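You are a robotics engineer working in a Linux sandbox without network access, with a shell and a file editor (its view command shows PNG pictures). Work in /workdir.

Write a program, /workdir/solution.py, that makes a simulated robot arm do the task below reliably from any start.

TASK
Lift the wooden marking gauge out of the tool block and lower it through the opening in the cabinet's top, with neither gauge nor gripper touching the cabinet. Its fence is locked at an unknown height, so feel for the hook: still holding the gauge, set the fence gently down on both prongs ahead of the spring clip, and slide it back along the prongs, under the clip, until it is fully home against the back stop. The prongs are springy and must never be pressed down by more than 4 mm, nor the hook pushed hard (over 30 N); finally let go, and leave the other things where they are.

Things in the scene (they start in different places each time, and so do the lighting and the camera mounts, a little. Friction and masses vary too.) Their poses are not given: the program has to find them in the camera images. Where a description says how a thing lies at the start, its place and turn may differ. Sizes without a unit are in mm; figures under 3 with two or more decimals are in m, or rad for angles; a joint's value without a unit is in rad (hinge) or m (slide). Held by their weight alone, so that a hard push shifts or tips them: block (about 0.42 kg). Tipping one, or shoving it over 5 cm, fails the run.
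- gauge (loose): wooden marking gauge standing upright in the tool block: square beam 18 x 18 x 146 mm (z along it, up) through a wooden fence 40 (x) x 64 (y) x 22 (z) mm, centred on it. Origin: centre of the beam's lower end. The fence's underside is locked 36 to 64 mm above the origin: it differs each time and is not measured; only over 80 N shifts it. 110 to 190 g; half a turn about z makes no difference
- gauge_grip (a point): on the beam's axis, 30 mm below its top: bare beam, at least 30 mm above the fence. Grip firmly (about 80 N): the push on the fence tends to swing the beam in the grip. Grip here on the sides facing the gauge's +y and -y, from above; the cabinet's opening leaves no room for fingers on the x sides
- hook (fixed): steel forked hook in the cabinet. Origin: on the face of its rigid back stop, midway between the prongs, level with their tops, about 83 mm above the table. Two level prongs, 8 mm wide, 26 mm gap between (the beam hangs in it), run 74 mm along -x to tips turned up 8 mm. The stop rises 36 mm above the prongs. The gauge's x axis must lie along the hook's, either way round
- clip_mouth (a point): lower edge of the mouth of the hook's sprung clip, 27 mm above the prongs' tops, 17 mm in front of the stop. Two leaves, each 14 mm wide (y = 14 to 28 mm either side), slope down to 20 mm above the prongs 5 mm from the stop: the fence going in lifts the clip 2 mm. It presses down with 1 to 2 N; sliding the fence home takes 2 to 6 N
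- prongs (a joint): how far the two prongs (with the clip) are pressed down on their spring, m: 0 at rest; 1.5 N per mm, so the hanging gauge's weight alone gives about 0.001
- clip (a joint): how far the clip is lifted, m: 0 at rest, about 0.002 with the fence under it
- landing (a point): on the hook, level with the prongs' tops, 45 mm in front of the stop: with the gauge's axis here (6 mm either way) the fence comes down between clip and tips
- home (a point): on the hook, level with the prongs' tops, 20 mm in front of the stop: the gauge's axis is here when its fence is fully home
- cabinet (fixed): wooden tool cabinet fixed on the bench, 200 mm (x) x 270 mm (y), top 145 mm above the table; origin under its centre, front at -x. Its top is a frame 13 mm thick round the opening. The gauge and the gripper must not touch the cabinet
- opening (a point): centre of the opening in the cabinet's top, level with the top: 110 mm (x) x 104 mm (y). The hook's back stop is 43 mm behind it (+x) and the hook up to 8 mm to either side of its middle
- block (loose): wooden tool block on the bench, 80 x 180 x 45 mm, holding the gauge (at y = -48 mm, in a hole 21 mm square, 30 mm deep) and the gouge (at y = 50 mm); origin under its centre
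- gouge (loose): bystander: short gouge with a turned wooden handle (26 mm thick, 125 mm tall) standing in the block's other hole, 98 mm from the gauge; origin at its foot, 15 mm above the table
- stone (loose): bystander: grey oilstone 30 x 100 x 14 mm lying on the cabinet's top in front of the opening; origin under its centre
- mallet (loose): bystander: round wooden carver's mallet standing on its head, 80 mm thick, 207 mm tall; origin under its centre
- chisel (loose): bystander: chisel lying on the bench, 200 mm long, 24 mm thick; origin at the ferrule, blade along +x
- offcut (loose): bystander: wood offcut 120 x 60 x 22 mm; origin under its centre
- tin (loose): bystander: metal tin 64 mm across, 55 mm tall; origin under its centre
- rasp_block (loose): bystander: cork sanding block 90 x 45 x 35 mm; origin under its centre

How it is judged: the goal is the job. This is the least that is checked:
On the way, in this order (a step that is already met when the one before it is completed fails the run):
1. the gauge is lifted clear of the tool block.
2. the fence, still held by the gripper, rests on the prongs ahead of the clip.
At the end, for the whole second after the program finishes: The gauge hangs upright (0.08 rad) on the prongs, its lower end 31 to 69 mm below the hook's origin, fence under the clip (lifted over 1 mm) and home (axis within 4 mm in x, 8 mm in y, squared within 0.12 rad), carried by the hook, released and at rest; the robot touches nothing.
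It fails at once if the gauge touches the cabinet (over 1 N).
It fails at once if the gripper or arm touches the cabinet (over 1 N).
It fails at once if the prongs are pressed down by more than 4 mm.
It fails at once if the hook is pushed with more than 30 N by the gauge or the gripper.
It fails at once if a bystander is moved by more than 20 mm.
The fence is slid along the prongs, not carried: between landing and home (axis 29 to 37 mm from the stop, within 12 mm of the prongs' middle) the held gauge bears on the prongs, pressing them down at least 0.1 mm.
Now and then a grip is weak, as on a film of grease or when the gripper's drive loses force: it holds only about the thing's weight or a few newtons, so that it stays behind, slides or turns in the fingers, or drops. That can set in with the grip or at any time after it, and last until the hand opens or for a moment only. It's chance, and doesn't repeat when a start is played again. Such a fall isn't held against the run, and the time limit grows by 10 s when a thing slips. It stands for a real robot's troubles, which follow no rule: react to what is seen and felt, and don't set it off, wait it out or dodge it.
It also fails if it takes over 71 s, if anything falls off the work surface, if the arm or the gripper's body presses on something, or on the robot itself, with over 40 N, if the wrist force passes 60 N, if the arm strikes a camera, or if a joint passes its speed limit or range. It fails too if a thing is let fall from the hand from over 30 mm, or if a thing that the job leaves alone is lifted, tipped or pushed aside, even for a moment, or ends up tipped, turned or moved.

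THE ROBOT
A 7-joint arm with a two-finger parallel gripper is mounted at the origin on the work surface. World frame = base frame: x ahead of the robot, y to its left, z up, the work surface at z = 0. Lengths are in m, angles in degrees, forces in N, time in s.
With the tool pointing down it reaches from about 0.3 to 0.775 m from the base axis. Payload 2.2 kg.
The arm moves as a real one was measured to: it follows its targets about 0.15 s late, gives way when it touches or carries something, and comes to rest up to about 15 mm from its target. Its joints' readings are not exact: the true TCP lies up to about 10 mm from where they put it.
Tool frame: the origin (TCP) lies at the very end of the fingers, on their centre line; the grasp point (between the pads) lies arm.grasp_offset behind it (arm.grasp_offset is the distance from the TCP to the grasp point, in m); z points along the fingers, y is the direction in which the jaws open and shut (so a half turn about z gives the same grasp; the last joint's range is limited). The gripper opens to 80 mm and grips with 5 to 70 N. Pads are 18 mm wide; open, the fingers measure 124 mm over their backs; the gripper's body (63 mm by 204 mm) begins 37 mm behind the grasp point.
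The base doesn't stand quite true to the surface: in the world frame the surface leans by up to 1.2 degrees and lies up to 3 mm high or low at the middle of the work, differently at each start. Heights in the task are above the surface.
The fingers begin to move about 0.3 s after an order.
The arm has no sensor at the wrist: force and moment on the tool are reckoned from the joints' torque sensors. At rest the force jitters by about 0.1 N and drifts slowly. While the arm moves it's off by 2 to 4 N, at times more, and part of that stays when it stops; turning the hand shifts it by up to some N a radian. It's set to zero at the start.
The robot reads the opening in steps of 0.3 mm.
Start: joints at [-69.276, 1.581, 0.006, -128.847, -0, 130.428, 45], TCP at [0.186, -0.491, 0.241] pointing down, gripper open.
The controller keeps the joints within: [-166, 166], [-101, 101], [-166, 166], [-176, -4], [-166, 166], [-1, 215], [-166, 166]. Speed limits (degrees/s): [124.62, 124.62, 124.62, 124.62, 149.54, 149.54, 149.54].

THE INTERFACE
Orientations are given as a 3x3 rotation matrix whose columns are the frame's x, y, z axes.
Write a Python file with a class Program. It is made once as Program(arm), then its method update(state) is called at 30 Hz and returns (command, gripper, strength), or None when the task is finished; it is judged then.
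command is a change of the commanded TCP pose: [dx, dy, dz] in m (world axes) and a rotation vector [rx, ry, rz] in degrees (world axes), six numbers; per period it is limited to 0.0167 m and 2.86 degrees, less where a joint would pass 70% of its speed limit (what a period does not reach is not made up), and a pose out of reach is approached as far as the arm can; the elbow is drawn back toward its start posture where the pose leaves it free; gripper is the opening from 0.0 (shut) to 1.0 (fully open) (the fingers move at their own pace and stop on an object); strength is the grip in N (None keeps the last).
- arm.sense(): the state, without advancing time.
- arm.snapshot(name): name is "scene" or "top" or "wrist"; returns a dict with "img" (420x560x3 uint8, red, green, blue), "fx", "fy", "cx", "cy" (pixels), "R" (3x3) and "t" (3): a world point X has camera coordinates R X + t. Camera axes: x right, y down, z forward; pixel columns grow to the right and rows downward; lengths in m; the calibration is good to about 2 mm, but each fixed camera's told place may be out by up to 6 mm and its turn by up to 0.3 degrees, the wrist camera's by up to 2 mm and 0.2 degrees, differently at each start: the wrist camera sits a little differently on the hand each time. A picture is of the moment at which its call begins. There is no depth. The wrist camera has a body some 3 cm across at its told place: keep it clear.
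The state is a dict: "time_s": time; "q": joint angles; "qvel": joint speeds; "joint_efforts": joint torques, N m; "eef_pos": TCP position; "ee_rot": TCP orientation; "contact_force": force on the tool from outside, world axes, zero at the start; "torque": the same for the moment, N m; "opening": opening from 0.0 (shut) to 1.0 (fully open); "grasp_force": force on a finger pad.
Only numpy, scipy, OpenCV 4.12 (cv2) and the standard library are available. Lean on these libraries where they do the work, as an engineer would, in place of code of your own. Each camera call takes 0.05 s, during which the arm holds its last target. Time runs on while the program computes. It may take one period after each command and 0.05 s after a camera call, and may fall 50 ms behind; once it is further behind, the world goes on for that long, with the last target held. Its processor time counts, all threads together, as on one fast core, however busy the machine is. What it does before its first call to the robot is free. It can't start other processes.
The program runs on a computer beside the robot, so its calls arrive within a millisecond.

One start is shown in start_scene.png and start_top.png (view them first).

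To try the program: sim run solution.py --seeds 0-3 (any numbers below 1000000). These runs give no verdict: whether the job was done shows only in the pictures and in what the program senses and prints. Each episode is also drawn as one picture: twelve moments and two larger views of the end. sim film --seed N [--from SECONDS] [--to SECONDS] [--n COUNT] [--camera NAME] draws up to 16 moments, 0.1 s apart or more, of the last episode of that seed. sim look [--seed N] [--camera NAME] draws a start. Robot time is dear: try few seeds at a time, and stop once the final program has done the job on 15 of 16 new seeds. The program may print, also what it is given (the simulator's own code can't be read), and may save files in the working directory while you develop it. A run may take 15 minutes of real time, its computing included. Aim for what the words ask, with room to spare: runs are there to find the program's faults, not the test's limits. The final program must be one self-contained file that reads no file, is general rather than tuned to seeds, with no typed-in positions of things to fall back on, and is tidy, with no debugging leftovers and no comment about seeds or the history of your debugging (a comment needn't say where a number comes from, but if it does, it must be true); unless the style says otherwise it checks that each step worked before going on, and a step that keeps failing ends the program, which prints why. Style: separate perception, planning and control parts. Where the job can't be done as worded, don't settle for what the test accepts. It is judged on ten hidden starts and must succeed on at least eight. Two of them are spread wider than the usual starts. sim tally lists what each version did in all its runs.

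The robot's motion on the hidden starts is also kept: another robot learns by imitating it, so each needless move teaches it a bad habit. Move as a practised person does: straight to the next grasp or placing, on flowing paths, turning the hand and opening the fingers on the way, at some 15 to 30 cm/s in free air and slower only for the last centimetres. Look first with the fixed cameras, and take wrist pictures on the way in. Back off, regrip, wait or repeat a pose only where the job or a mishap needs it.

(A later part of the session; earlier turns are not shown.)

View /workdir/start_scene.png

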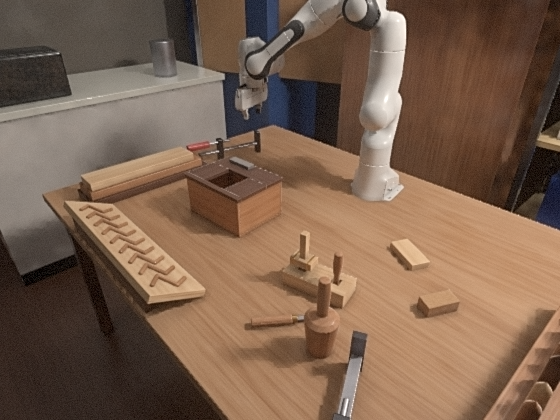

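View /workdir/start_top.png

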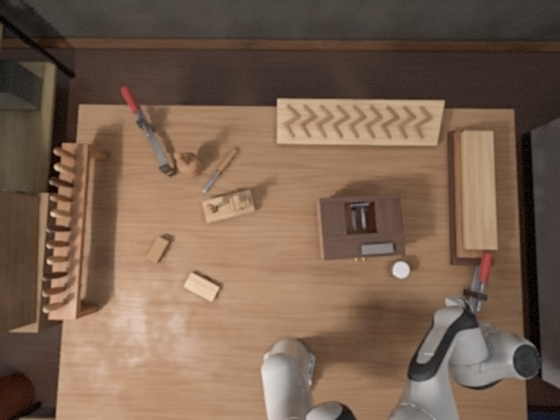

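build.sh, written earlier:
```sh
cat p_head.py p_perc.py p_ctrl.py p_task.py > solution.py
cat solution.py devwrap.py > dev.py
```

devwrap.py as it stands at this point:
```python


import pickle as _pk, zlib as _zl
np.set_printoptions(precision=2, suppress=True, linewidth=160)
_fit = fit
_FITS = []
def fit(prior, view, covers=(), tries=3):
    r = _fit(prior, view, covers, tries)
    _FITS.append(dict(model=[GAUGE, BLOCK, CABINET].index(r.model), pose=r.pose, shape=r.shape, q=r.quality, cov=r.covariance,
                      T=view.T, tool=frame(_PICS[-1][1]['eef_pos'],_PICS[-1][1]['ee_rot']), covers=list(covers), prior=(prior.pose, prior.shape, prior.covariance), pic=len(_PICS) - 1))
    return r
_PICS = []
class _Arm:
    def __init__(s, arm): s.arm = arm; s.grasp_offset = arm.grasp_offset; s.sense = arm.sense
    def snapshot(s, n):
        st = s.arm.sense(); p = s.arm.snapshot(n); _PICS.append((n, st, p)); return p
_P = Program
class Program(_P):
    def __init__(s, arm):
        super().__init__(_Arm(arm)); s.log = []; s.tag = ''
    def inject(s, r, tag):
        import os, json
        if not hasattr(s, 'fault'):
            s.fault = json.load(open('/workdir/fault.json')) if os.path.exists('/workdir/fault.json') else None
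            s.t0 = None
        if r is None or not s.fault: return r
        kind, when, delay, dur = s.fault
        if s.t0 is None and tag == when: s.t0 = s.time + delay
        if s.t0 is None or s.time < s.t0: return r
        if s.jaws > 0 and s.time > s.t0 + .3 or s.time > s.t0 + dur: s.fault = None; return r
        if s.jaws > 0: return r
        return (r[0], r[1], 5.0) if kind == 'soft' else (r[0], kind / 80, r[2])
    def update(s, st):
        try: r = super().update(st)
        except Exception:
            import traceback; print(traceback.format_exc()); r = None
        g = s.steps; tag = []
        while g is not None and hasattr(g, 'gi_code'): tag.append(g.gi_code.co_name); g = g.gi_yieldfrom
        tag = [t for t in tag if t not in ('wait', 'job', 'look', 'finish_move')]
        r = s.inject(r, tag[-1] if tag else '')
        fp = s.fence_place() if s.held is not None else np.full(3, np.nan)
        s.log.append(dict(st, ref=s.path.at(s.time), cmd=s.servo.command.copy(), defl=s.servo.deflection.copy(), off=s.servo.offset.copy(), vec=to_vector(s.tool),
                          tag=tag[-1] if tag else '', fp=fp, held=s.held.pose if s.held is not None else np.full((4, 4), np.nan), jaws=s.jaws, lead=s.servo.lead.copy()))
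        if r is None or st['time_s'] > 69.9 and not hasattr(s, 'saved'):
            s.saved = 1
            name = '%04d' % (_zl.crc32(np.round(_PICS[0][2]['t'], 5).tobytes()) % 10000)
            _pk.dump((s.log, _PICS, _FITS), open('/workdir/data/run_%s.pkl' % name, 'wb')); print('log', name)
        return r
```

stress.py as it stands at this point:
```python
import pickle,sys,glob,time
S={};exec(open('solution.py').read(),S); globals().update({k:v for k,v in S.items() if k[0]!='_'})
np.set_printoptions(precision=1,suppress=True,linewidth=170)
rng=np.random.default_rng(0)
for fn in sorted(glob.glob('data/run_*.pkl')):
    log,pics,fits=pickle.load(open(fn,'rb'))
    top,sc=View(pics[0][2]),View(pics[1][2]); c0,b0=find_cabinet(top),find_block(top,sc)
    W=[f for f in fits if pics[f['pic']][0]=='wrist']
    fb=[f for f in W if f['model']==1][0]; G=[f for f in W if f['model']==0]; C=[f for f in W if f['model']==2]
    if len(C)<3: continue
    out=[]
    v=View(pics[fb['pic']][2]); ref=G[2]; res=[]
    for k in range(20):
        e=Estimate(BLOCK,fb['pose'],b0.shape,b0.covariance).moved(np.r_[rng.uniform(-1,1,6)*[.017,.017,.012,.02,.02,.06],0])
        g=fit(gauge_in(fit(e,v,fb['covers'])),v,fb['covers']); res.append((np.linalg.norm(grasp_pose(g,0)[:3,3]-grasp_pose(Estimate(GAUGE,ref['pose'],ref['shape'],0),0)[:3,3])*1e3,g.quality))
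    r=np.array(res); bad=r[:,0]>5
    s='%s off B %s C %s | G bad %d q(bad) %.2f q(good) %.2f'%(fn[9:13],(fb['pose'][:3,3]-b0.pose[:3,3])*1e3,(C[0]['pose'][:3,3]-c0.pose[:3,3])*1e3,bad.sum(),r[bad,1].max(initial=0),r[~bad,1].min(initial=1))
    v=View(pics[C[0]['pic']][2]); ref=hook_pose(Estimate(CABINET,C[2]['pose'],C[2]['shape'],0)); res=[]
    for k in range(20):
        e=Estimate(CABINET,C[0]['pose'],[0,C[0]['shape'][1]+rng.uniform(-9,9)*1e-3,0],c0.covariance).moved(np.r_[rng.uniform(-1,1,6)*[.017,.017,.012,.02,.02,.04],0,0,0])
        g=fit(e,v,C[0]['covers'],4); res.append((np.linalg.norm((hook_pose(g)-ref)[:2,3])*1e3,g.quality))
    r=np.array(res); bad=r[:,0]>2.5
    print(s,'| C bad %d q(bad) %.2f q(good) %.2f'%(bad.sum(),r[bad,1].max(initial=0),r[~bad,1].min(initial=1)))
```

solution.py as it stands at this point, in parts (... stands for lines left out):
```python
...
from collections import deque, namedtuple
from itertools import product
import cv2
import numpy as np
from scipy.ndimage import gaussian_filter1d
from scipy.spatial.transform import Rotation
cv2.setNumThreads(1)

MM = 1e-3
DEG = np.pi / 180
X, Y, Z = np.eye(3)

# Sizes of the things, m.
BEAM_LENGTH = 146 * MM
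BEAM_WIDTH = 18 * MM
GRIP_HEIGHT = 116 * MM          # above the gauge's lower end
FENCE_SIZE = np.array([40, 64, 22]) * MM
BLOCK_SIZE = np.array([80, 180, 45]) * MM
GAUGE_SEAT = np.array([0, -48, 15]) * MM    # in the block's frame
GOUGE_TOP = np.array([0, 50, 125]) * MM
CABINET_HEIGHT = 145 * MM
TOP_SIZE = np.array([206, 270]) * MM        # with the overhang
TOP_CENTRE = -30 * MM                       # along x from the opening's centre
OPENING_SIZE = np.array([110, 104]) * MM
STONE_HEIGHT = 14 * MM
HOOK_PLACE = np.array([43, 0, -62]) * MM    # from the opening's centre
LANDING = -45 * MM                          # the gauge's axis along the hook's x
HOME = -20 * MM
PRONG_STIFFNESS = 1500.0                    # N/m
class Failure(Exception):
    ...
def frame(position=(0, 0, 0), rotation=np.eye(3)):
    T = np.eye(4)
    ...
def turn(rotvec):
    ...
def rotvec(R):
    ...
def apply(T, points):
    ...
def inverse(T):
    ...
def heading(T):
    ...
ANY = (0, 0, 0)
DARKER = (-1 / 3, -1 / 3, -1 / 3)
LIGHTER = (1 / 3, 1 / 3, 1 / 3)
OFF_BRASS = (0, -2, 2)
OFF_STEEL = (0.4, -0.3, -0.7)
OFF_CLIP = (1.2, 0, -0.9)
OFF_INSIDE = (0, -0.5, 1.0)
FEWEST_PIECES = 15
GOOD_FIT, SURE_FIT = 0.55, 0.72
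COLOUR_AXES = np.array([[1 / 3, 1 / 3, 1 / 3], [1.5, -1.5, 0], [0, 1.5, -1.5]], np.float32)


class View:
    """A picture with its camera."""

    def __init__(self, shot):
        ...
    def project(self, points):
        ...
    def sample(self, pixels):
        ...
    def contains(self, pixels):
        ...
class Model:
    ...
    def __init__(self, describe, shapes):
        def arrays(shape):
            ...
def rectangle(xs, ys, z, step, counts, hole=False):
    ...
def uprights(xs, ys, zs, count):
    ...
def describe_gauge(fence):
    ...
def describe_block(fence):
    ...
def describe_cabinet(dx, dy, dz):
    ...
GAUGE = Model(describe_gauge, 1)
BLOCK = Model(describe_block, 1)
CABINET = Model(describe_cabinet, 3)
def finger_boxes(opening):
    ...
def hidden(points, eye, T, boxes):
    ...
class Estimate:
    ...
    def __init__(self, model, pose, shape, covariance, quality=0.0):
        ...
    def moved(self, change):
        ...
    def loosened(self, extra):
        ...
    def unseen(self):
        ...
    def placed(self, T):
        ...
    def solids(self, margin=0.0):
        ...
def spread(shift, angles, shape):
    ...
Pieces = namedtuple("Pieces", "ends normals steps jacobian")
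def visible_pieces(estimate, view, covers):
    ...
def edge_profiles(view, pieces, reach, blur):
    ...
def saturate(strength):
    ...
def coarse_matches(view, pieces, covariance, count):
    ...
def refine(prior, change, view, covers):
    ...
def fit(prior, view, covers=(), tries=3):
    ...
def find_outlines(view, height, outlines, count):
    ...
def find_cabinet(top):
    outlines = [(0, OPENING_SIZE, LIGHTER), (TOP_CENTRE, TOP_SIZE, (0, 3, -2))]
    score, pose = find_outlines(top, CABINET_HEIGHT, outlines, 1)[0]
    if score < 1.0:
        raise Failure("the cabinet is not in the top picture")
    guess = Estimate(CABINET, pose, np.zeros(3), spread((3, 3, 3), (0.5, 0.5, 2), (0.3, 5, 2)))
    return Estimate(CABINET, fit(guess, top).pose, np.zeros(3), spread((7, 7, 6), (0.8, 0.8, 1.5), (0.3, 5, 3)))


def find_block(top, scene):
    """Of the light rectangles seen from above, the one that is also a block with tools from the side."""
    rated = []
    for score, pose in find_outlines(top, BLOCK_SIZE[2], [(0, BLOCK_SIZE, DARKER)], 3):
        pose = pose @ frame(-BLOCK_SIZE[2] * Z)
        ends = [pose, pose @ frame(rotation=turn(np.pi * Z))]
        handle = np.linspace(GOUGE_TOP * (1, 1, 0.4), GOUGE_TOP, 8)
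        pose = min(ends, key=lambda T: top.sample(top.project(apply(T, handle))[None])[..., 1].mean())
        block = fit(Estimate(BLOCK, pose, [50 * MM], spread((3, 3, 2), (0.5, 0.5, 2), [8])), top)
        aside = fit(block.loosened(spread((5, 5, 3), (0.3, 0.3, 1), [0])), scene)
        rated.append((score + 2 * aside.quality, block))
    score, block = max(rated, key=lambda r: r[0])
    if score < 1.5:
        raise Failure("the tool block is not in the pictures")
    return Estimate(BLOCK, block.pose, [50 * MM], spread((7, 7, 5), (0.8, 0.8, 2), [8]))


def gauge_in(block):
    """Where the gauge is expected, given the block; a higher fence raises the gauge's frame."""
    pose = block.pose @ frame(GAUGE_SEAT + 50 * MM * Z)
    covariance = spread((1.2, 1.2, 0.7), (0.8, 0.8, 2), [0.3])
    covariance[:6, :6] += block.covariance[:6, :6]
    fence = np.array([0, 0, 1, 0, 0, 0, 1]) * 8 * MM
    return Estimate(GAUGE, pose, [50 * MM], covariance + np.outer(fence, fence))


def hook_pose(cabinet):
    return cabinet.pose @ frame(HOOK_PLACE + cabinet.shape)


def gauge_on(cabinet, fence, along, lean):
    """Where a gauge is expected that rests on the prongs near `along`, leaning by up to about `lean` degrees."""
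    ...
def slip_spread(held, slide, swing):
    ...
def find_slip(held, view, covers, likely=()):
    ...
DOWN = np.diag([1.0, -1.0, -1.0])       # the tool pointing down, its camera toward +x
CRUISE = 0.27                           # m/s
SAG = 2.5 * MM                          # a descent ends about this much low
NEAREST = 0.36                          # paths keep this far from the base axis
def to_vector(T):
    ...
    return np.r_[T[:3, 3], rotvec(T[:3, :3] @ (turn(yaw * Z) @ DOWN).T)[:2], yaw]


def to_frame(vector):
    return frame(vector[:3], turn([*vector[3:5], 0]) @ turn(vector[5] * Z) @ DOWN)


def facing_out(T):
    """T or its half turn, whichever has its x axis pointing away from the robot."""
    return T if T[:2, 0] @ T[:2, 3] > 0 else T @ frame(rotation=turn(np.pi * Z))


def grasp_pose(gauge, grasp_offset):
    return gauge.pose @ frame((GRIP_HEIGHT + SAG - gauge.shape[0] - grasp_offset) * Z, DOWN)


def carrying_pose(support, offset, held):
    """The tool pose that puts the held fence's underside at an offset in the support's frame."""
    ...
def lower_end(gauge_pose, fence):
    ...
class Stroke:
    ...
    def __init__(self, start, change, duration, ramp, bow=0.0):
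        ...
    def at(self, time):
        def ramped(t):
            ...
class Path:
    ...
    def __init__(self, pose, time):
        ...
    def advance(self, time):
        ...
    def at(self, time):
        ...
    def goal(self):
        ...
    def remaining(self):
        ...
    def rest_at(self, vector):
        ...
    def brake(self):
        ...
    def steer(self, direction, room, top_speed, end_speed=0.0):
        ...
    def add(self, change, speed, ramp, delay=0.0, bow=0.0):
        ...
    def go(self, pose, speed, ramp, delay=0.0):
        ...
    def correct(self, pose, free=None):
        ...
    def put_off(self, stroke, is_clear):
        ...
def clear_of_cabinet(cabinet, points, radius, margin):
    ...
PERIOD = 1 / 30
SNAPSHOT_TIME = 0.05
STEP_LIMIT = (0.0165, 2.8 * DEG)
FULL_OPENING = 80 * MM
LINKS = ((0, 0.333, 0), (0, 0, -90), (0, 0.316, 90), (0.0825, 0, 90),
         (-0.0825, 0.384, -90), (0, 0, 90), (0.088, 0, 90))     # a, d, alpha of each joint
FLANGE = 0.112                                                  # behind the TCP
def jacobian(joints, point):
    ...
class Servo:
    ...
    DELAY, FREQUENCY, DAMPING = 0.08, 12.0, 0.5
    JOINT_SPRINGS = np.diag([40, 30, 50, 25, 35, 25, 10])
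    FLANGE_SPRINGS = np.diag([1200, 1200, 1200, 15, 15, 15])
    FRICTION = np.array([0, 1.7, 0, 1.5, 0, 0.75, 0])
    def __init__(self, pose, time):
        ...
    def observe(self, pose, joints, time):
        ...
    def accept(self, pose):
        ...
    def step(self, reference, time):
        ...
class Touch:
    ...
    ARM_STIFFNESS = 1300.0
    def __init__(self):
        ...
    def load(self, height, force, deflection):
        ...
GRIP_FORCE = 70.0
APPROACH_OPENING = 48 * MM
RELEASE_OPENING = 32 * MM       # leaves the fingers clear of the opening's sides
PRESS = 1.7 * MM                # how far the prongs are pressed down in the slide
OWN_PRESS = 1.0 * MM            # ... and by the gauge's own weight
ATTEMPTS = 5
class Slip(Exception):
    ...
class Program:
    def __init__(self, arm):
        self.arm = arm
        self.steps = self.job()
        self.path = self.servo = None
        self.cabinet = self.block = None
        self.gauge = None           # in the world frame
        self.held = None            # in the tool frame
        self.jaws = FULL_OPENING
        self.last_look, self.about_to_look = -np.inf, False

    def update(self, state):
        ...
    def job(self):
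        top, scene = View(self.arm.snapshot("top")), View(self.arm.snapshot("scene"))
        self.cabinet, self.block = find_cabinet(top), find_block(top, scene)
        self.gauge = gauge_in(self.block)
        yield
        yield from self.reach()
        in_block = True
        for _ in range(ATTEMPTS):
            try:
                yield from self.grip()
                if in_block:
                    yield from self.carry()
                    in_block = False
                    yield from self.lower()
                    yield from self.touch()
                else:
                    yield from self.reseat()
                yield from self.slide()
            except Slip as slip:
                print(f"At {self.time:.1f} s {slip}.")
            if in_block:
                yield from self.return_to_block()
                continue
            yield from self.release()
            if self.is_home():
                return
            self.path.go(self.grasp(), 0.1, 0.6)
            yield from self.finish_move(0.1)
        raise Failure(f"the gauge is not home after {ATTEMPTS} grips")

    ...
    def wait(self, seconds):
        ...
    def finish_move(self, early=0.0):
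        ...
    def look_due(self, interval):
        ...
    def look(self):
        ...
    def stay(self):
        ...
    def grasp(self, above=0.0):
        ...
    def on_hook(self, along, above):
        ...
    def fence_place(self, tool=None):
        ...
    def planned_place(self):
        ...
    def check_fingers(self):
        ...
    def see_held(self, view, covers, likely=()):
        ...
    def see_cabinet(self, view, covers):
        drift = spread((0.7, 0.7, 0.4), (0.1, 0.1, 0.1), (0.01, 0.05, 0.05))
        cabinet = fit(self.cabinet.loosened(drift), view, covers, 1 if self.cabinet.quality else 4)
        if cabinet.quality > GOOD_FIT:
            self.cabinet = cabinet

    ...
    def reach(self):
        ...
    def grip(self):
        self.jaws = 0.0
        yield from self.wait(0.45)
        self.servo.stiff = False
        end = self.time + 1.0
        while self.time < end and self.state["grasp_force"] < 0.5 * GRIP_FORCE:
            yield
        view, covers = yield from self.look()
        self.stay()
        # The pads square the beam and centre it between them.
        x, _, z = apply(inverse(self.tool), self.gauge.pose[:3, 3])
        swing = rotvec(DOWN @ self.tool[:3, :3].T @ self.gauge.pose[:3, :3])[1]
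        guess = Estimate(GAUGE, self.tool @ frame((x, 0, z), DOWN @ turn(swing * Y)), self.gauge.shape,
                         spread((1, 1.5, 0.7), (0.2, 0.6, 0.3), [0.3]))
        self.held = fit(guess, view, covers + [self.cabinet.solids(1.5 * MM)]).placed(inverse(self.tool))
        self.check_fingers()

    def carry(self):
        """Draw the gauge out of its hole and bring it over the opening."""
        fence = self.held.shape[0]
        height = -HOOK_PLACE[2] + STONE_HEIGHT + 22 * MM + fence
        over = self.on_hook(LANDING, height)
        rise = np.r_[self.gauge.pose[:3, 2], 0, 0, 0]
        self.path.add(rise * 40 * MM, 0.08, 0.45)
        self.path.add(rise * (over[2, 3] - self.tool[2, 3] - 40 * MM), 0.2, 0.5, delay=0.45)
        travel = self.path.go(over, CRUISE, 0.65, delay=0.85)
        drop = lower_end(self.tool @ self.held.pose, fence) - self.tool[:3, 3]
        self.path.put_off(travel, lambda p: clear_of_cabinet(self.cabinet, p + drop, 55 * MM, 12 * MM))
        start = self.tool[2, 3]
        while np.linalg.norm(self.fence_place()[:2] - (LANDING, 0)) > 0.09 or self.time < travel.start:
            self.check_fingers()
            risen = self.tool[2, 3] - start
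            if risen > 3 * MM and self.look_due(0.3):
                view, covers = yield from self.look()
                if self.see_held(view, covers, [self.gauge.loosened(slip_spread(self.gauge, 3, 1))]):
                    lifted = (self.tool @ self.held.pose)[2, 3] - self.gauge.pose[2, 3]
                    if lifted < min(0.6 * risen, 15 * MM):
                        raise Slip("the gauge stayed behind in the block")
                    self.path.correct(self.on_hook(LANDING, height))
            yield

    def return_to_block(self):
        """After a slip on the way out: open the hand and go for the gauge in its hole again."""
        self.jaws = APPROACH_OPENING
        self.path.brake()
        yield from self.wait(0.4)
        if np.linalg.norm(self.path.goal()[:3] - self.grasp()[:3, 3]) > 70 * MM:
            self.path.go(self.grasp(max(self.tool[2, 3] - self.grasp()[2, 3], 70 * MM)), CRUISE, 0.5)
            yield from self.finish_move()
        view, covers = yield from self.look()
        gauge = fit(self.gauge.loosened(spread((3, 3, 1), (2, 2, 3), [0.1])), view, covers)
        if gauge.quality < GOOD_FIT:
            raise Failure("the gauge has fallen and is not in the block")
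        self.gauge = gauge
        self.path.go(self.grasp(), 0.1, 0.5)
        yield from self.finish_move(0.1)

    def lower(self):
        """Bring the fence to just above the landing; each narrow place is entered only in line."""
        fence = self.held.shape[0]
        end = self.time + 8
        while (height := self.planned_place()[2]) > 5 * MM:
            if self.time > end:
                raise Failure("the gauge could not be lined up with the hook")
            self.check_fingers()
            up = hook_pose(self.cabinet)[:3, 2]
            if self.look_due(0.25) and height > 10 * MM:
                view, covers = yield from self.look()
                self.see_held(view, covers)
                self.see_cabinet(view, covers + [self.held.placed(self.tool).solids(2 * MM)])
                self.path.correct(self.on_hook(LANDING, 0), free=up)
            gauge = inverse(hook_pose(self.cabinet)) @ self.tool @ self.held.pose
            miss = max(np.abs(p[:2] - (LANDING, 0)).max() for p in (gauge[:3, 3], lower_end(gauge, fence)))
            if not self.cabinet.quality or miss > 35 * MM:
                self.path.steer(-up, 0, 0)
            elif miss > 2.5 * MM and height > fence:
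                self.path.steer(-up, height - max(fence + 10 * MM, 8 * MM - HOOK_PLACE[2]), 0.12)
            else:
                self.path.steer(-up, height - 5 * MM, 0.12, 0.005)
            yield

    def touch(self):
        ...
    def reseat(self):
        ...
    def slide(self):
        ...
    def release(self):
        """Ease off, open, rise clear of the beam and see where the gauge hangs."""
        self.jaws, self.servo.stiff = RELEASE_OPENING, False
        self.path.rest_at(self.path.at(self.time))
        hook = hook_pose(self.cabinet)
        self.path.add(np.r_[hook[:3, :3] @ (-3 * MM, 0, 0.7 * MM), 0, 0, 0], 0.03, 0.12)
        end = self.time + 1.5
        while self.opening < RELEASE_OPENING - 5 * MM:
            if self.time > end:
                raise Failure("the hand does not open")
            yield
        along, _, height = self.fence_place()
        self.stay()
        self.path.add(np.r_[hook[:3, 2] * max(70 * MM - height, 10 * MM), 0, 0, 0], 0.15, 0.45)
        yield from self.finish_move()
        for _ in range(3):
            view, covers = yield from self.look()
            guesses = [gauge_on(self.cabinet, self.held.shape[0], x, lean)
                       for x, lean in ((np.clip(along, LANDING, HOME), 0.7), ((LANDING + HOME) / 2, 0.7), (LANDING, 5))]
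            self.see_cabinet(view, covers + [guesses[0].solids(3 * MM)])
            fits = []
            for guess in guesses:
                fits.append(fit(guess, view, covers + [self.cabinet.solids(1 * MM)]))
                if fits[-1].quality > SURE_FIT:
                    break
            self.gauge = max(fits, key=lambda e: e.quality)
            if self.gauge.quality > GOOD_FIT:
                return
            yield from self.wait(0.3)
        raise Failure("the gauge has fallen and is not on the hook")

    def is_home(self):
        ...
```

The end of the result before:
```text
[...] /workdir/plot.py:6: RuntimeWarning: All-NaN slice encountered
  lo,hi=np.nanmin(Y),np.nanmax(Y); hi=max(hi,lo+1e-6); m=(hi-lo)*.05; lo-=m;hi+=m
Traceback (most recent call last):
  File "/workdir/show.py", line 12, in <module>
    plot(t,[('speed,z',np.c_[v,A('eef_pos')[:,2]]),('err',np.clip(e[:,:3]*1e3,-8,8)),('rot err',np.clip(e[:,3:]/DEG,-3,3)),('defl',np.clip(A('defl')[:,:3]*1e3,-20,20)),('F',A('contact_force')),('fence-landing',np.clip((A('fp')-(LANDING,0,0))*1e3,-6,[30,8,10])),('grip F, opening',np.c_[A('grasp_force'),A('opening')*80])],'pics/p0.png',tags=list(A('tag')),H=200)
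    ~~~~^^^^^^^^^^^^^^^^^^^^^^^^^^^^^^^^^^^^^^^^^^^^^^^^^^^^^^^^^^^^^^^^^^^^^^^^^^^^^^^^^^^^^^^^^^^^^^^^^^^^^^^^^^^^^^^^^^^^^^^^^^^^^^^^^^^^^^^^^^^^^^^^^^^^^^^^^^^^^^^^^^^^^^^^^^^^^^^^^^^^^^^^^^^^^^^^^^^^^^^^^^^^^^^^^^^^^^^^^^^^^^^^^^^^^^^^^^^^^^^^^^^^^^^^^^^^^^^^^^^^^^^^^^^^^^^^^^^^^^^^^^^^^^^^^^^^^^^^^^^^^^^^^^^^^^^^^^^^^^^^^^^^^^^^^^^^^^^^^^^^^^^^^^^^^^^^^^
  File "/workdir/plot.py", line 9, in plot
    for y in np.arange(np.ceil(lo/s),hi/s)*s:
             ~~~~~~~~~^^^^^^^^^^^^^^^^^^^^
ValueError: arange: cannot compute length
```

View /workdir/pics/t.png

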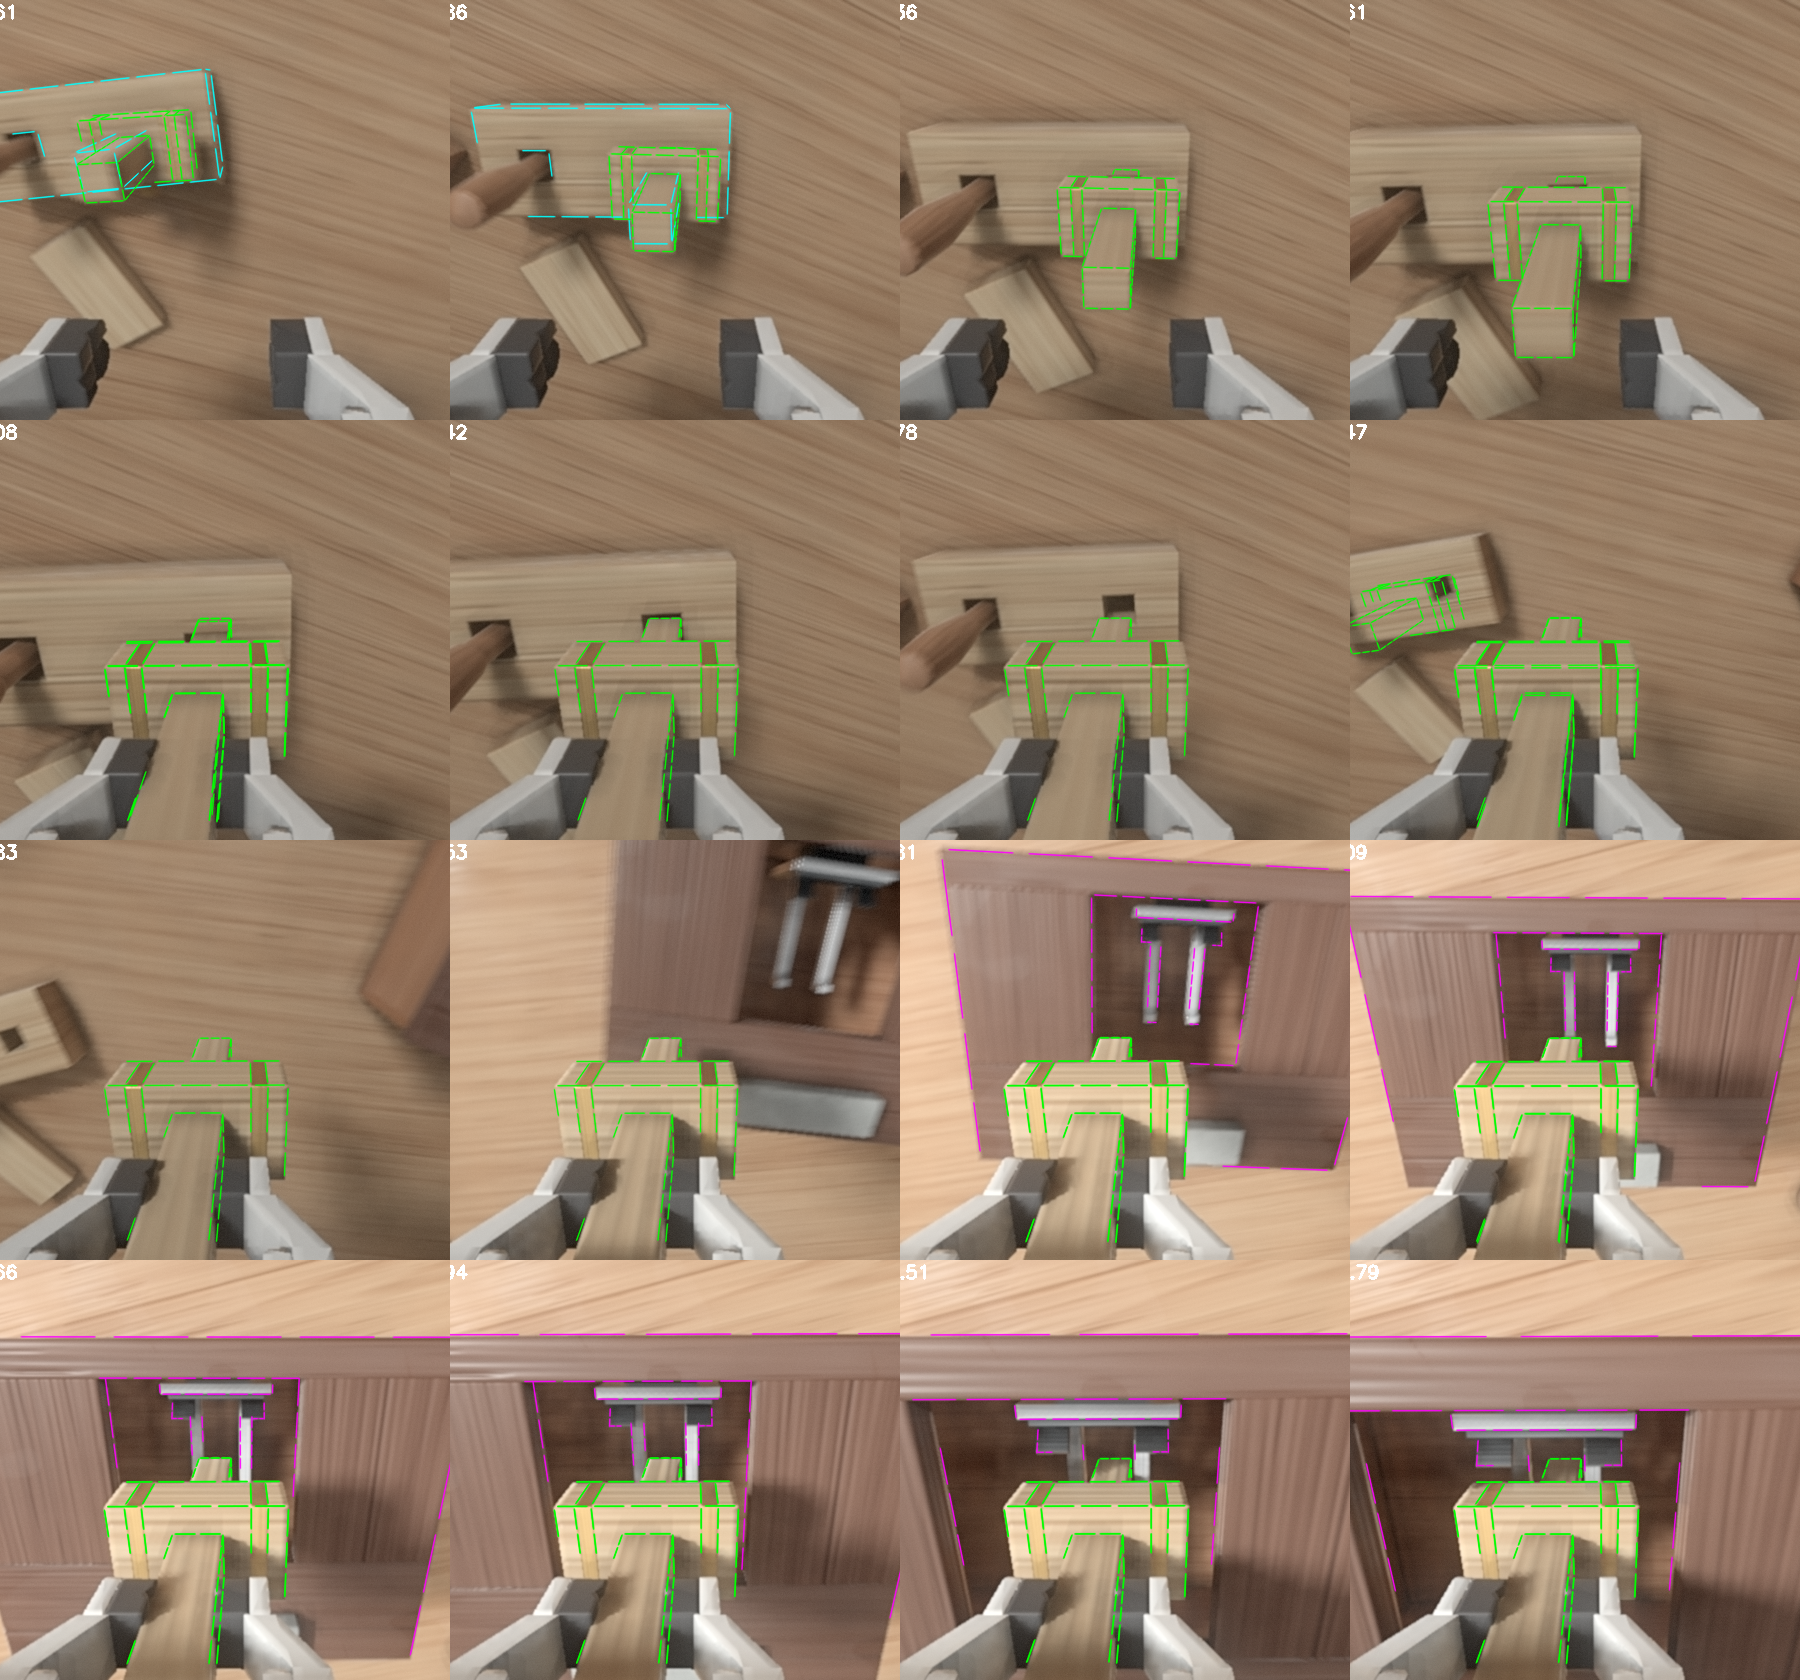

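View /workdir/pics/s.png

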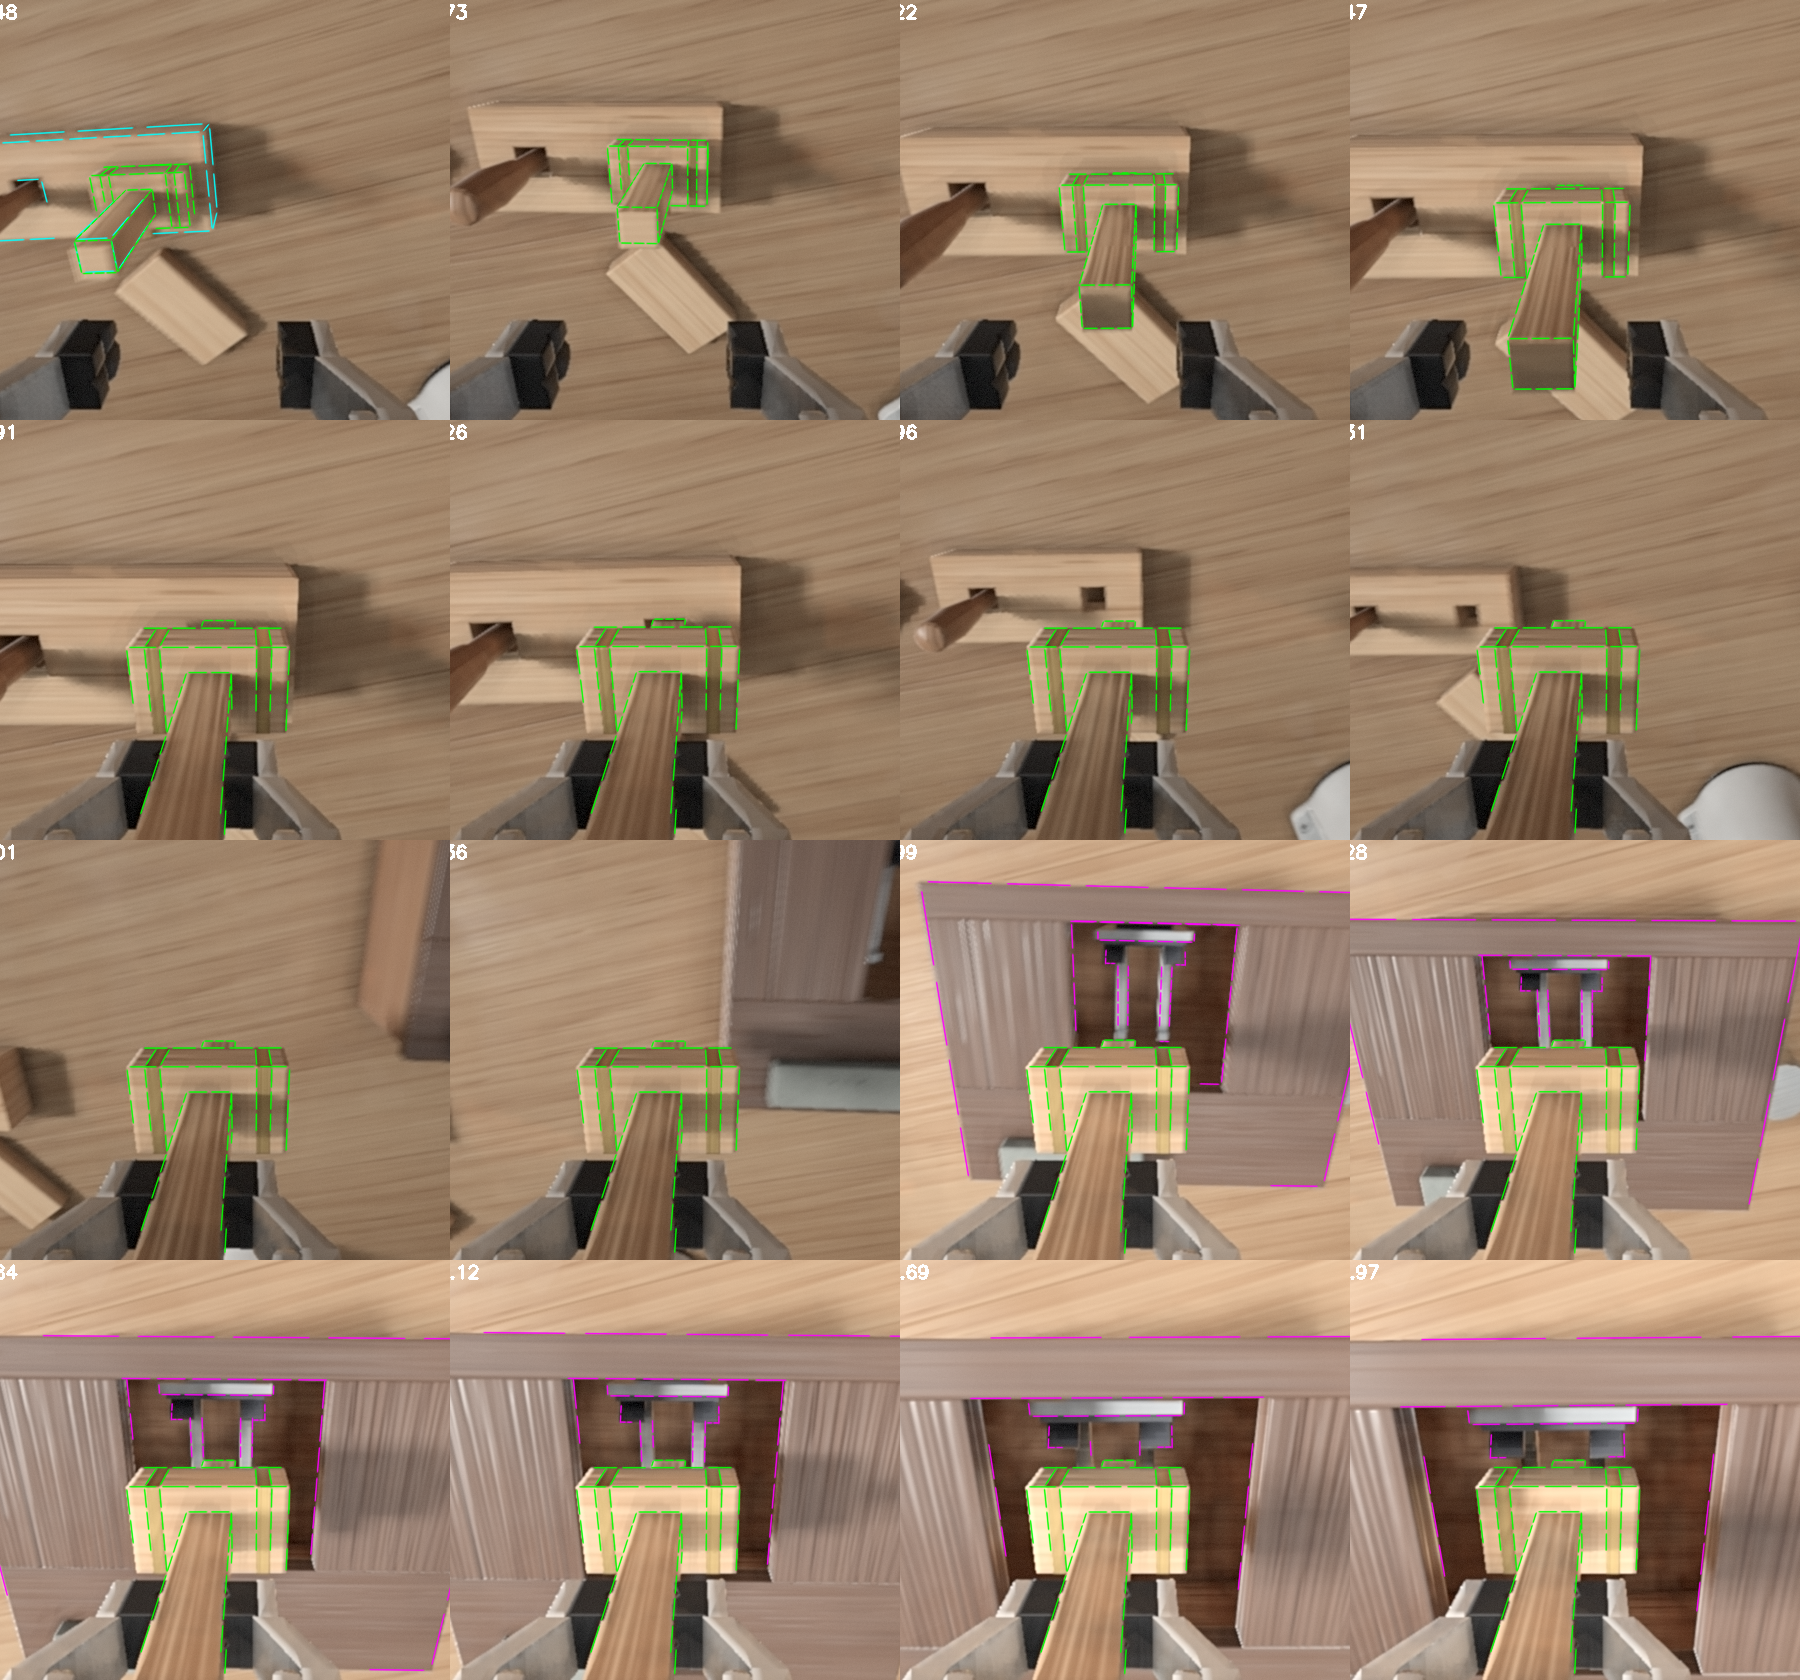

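```bash
cd /workdir; python3 - <<'E'
def sub(s,a,b):
    assert a in s,a
    return s.replace(a,b)
s=open('p_head.py').read()
s+='''def facing_out(T):
    """T or its half turn, whichever has its x axis pointing ahead of the robot."""
    return T if T[0, 0] > 0 else T @ frame(rotation=turn(np.pi * Z))


'''
s=sub(s,"BEAM_LENGTH = 146 * MM\n","")
s=sub(s,"FENCE_SIZE = np.array([40, 64, 22]) * MM\n","")
open('p_head.py','w').write(s)
s=open('p_ctrl.py').read()
a=s.index('def facing_out');b=s.index('def grasp_pose'); s=s[:a]+s[b:]
open('p_ctrl.py','w').write(s)
s=open('p_perc.py').read()
s=sub(s,"0.55, 0.72","0.5, 0.72")
s=sub(s,"spread((7, 7, 6), (0.8, 0.8, 1.5)","spread((9, 9, 7), (0.8, 0.8, 1.5)")
s=sub(s,"spread((7, 7, 5), (0.8, 0.8, 2)","spread((9, 9, 6), (0.8, 0.8, 2)")
a=s.index('def gauge_in');b=s.index('def hook_pose')
s=s[:a]+'''def fence_spread(height):
    """Doubt about the fence's height on the beam (mm): a higher fence raises the gauge's frame."""
    raised = np.array([0, 0, 1, 0, 0, 0, 1]) * height * MM
    return np.outer(raised, raised)


def gauge_in(block):
    """Where the gauge is expected, given the block."""
    covariance = spread((2, 2, 1), (0.8, 0.8, 2), [0.3]) + fence_spread(8)
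    covariance[:6, :6] += block.covariance[:6, :6]
    return Estimate(GAUGE, facing_out(block.pose @ frame(GAUGE_SEAT + block.shape[0] * Z)), block.shape, covariance)


def follow(last, drift, search, view, covers):
    """Track an estimate into a new view, searching afresh if that is doubtful. None found: the last one."""
    best = fit(last.loosened(drift), view, covers, 2) if last.quality else last
    if best.quality < SURE_FIT:
        fresh = fit(search(), view, covers, 4)
        best = fresh if fresh.quality > best.quality + 0.05 else best
    return best if best.quality > GOOD_FIT else last


def follow_gauge(gauge, block, view, covers):
    drift = spread((1.5, 1.5, 1), (0.3, 0.3, 0.6), [0.2]) + fence_spread(1.5)
    return follow(gauge, drift, lambda: gauge_in(fit(block, view, covers, 4)), view, covers)


def follow_cabinet(cabinet, first_sight, view, covers):
    drift = spread((1, 1, 0.6), (0.15, 0.15, 0.15), (0.01, 0.6, 0.4))
    return follow(cabinet, drift, lambda: first_sight, view, covers)


'''+s[b:]
open('p_perc.py','w').write(s)

s=open('p_task.py').read()
s=sub(s,"        self.cabinet = self.block = None\n","        self.cabinet = self.cabinet_from_top = self.block = None\n")
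s=sub(s,"        self.gauge = gauge_in(self.block)\n","        self.cabinet_from_top, self.gauge = self.cabinet, gauge_in(self.block)\n")
a=s.index('        drift = spread((0.7');b=s.index('    def grip(')
s=s[:a]+'''        self.cabinet = follow_cabinet(self.cabinet, self.cabinet_from_top, view, covers)

    def see_gauge(self):
        view, covers = yield from self.look()
        self.gauge = follow_gauge(self.gauge, self.block, view, covers)

    # Steps

    def reach(self):
        """Go to the gauge in the block, correcting the aim from wrist pictures on the way in."""
        self.jaws = APPROACH_OPENING
        travel = self.path.go(self.grasp(100 * MM), CRUISE, 0.7)
        self.path.go(self.grasp(), 0.12, 0.75, delay=travel.duration - 0.5)
        while self.path.remaining() > 0.15:
            gap = self.grasp()[:3, 3] - self.tool[:3, 3]
            if not self.gauge.quality and gap[2] > -0.08:
                yield from self.stop_and_find()
            elif np.linalg.norm(gap[:2]) < 0.06 and gap[2] < -0.025 and self.look_due(0.2):
                yield from self.see_gauge()
                self.path.correct(self.grasp())
            yield

    def stop_and_find(self):
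        """Look for the gauge in the block from where the hand is, and head for it."""
        self.path.brake()
        self.gauge = self.gauge.unseen().loosened(spread((3, 3, 1), (1, 1, 2), [0]))
        for _ in range(3):
            yield from self.wait(0.35)
            yield from self.see_gauge()
            if self.gauge.quality:
                self.path.go(self.grasp(max(self.tool[2, 3] - self.grasp()[2, 3], 0)), 0.08, 0.2)
                self.path.go(self.grasp(), 0.1, 0.5, delay=0.2)
                return
        raise Failure("the gauge is not to be seen in the block")

'''+s[b:]
s=sub(s,'''        self.jaws = 0.0
        yield from self.wait(0.45)
        self.servo.stiff = False
        end = self.time + 1.0
''','''        """Close on the beam, with the arm giving way, and see how the gauge sits in the fingers."""
        self.jaws = 0.0
        yield from self.wait(0.2)
        self.servo.stiff = False
        end = self.time + 0.8
''')
s=sub(s,'''        self.check_fingers()

    def carry''','''        self.check_fingers()
        if self.state["grasp_force"] < 0.5 * GRIP_FORCE:
            raise Slip("the grip is weak")

    def carry''')
a=s.index('        start = self.tool[2, 3]');b=s.index('    def lower(')
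s=s[:a]+'''        start = self.tool[2, 3]
        while np.linalg.norm(self.fence_place()[:2] - (LANDING, 0)) > 0.09 or self.time < travel.start:
            self.check_fingers()
            risen = self.tool[2, 3] - start
            if risen > 5 * MM and self.look_due(0.3) and (yield from self.see_lift()):
                if self.lifted() < min(0.6 * risen, 15 * MM):
                    yield from self.put_back()
                    yield from self.carry()
                    return
                self.path.correct(self.on_hook(LANDING, height))
            yield

    def lifted(self):
        return (self.tool @ self.held.pose)[2, 3] - self.gauge.pose[2, 3]

    def see_lift(self):
        view, covers = yield from self.look()
        left_behind = self.gauge.loosened(slip_spread(self.gauge, 3, 1))
        return self.see_held(view, covers, [left_behind] if self.lifted() < 60 * MM else [])

    def put_back(self):
        """The gauge lags in the fingers: stop, and unless it has come out after all, seat it for a new grip."""
        self.path.brake()
        yield from self.wait(0.35)
        self.check_fingers()
        moving = yield from self.see_lift()
        if self.lifted() < HOLE_DEPTH - 3 * MM:
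            if self.lifted() > 3 * MM and not (moving and self.lifted() < 10 * MM):
                self.path.add(np.r_[-self.lifted() * self.gauge.pose[:3, 2], 0, 0, 0], 0.06, 0.25)
                yield from self.finish_move(0.1)
            raise Slip("the gauge stayed behind in the block")

    def return_to_block(self):
        """After a slip on the way out: open the hand and go for the gauge in its hole again."""
        self.jaws = APPROACH_OPENING
        if np.linalg.norm((self.tool - self.grasp())[:2, 3]) > 60 * MM:
            raise Failure("the gauge has fallen on the way to the cabinet")
        yield from self.stop_and_find()
        yield from self.finish_move(0.1)

'''+s[b:]
s=sub(s,'''        moving = yield from self.see_lift()
        if self.lifted() < HOLE_DEPTH - 3 * MM:
            if self.lifted() > 3 * MM and not (moving and self.lifted() < 10 * MM):''','''        yield from self.see_lift()
        if self.lifted() < HOLE_DEPTH - 3 * MM:
            if self.lifted() > 3 * MM:''')
s=sub(s,'''            if not self.cabinet.quality or miss > 35 * MM:
                self.path.steer(-up, 0, 0)
''','''            if not self.cabinet.quality:
                self.path.steer(-up, 0, 0)
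            elif miss > 25 * MM:
                self.path.steer(-up, height - (fence + STONE_HEIGHT + 6 * MM - HOOK_PLACE[2]), 0.12)
''')
s=sub(s,"if self.look_due(0.25) and height","if self.look_due(0.2) and height")
s=sub(s,'''        along, _, height = self.fence_place()
        self.stay()
        self.path.add(np.r_[hook[:3, 2] * max(70 * MM - height, 10 * MM), 0, 0, 0], 0.15, 0.45)
''','''        x, y, z = self.fence_place()
        along = np.clip(x, LANDING, HOME)
        self.stay()
        self.path.add(np.r_[hook[:3, :3] @ (along - x, -y, max(70 * MM - z, 0)), 0, 0, 0], 0.15, 0.45)
''')
s=sub(s,"(np.clip(along, LANDING, HOME), 0.7)","(along, 0.7)")
import re
s=re.sub(r'''\n *print\(["'](moved|contact|final).*''','',s)
s=sub(s,'''            if self.is_home():
''','''            if self.is_home():
                print(f"The gauge hangs home on the hook after {self.time:.1f} s.")
''')
open('p_task.py','w').write(s)
s=open('p_head.py').read()
s=sub(s,"GOUGE_TOP","HOLE_DEPTH = 30 * MM\nGOUGE_TOP")
open('p_head.py','w').write(s)
s=open('devwrap.py').read()
s=sub(s,"    def inject(","""    def see_held(s, *a):
        m = super().see_held(*a)
        if m: print("moved", s.time, s.held.pose[:3, 3] / MM, rotvec(DOWN @ s.held.pose[:3, :3]) / DEG, s.held.quality)
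        return m
    def is_home(s):
        g = inverse(hook_pose(s.cabinet)) @ s.gauge.pose
        print('final', g[:3, 3] / MM, rotvec(g[:3, :3]) / DEG, round(s.gauge.quality, 2), round(s.cabinet.quality, 2))
        return super().is_home()
    def inject(""")
s=sub(s,"'finish_move')","'finish_move', 'see_gauge', 'see_lift')")
open('devwrap.py','w').write(s)
E
sh build.sh
cat > stress.py <<'E'
import pickle,sys,glob,time
S={};exec(open('solution.py').read(),S); globals().update({k:v for k,v in S.items() if k[0]!='_'})
np.set_printoptions(precision=1,suppress=True,linewidth=170)
rng=np.random.default_rng(0)
for fn in sorted(glob.glob('data/run_*.pkl')):
    log,pics,fits=pickle.load(open(fn,'rb'))
    top,sc=View(pics[0][2]),View(pics[1][2]); c0,b0=find_cabinet(top),find_block(top,sc)
    W=[f for f in fits if pics[f['pic']][0]=='wrist']
    tg=[l['time_s'] for l in log if l['tag']=='grip'][0]; tt=[l['time_s'] for l in log if l['tag']=='touch'][0]
    G={f['pic']:f for f in W if f['model']==0 and pics[f['pic']][1]['time_s']<tg}; C={f['pic']:f for f in W if f['model']==2 and pics[f['pic']][1]['time_s']<tt}
    V={k:View(pics[k][2]) for k in [*G,*C]}
    ref=list(G.values())[-1]; ref=grasp_pose(Estimate(GAUGE,ref['pose'],ref['shape'],0),0); res=[]; T=0
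    for k in range(10):
        b=b0.moved(np.r_[rng.uniform(-1,1,6)*[.009,.009,.005,0,0,.04],0]); g=gauge_in(b); n=0
        for p,f in G.items(): t=time.time(); g=follow_gauge(g,b,V[p],f['covers']); T=max(T,time.time()-t); n+=g.quality==0
        res.append((np.linalg.norm((grasp_pose(g,0)-ref)[:3,3])*1e3,g.quality,n,g.shape[0]*1e3))
    r=np.array(res); s='%s G err %.1f minq %.2f unseen %d h %.1f..%.1f (%.1f)'%(fn[9:13],r[:,0].max(),r[:,1].min(),r[:,2].max(),r[:,3].min(),r[:,3].max(),list(G.values())[-1]['shape'][0]*1e3)
    ref=list(C.values())[-1]; ref=hook_pose(Estimate(CABINET,ref['pose'],ref['shape'],0)); res=[]
    for k in range(6):
        c=c1=c0.moved(np.r_[rng.uniform(-1,1,6)*[.009,.009,.005,0,0,.02],0,0,0])
        for p,f in C.items(): t=time.time(); c=follow_cabinet(c,c1,V[p],f['covers']);T=max(T,time.time()-t)
        res.append(np.r_[(hook_pose(c)-ref)[:3,3]*1e3,c.quality])
    r=np.array(res); print(s,'| C',r.min(0),r.max(0),'%.3f'%T)
E
python3 stress.py
```

```text
0637 G err 8.2 minq 0.64 unseen 0 h 37.0..43.8 (38.4) | C [-0.  -0.   0.1  0.8] [0.  0.4 0.5 0.8] 0.064
0916 G err 0.1 minq 0.76 unseen 0 h 61.2..61.4 (60.9) | C [ 0.  -0.1 -0.1  0.8] [ 0.  -0.  -0.1  0.8] 0.051
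1414 G err 0.3 minq 0.79 unseen 0 h 58.8..58.9 (59.0) | C [-0.2  0.  -0.7  0.7] [ 0.   0.4 -0.2  0.8] 0.054
1517 G err 0.6 minq 0.86 unseen 0 h 38.7..38.8 (39.1) | C [-0.1  0.1 -0.5  0.9] [-0.1  0.1 -0.5  0.9] 0.063
1704 G err 0.3 minq 0.80 unseen 0 h 43.4..43.5 (44.0) | C [0.1 0.  0.3 0.8] [0.1 0.  0.3 0.8] 0.042
2227 G err 0.2 minq 0.75 unseen 1 h 60.1..60.3 (60.5) | C [-0.1  0.2 -0.5  0.8] [-0.1  0.2 -0.5  0.8] 0.041
2663 G err 27.9 minq 0.00 unseen 5 h 42.2..50.0 (42.8) | C [-0.  -0.  -0.2  0.9] [-0.  -0.  -0.1  0.9] 0.043
3875 G err 0.4 minq 0.85 unseen 0 h 38.6..38.7 (39.0) | C [ 0.1 -0.1  0.1  0.8] [ 0.1 -0.   0.1  0.8] 0.042
3881 G err 1.0 minq 0.75 unseen 0 h 49.6..51.1 (50.5) | C [ 0.1  0.1 -0.2  0.8] [ 0.1  0.1 -0.2  0.8] 0.057
5468 G err 0.3 minq 0.83 unseen 0 h 62.6..62.8 (62.3) | C [ 0.  -0.1 -0.2  0.8] [ 0.1 -0.1 -0.2  0.8] 0.045
7327 G err 0.2 minq 0.73 unseen 0 h 58.7..58.8 (58.2) | C [-0.1  0.1 -0.5  0.7] [-0.1  0.1 -0.5  0.7] 0.043
7703 G err 0.9 minq 0.77 unseen 0 h 38.6..38.9 (38.5) | C [-0.   0.1 -0.3  0.9] [-0.   0.1 -0.3  0.9] 0.055
7946 G err 0.2 minq 0.88 unseen 0 h 61.9..62.0 (62.2) | C [ 0.  -0.1 -0.4  0.9] [ 0.  -0.1 -0.4  0.9] 0.042
7971 G err 3.3 minq 0.67 unseen 0 h 57.4..62.8 (59.5) | C [ 0.   0.2 -0.4  0.9] [ 0.   0.2 -0.4  0.9] 0.058
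9210 G err 0.4 minq 0.76 unseen 0 h 61.6..61.7 (61.9) | C [ 0.1 -0.  -0.4  0.8] [ 0.1 -0.  -0.3  0.8] 0.041
9377 G err 0.5 minq 0.80 unseen 0 h 41.3..41.5 (42.8) | C [ 0.1  0.  -0.8  0.9] [ 0.2  0.3 -0.7  0.9] 0.056
```

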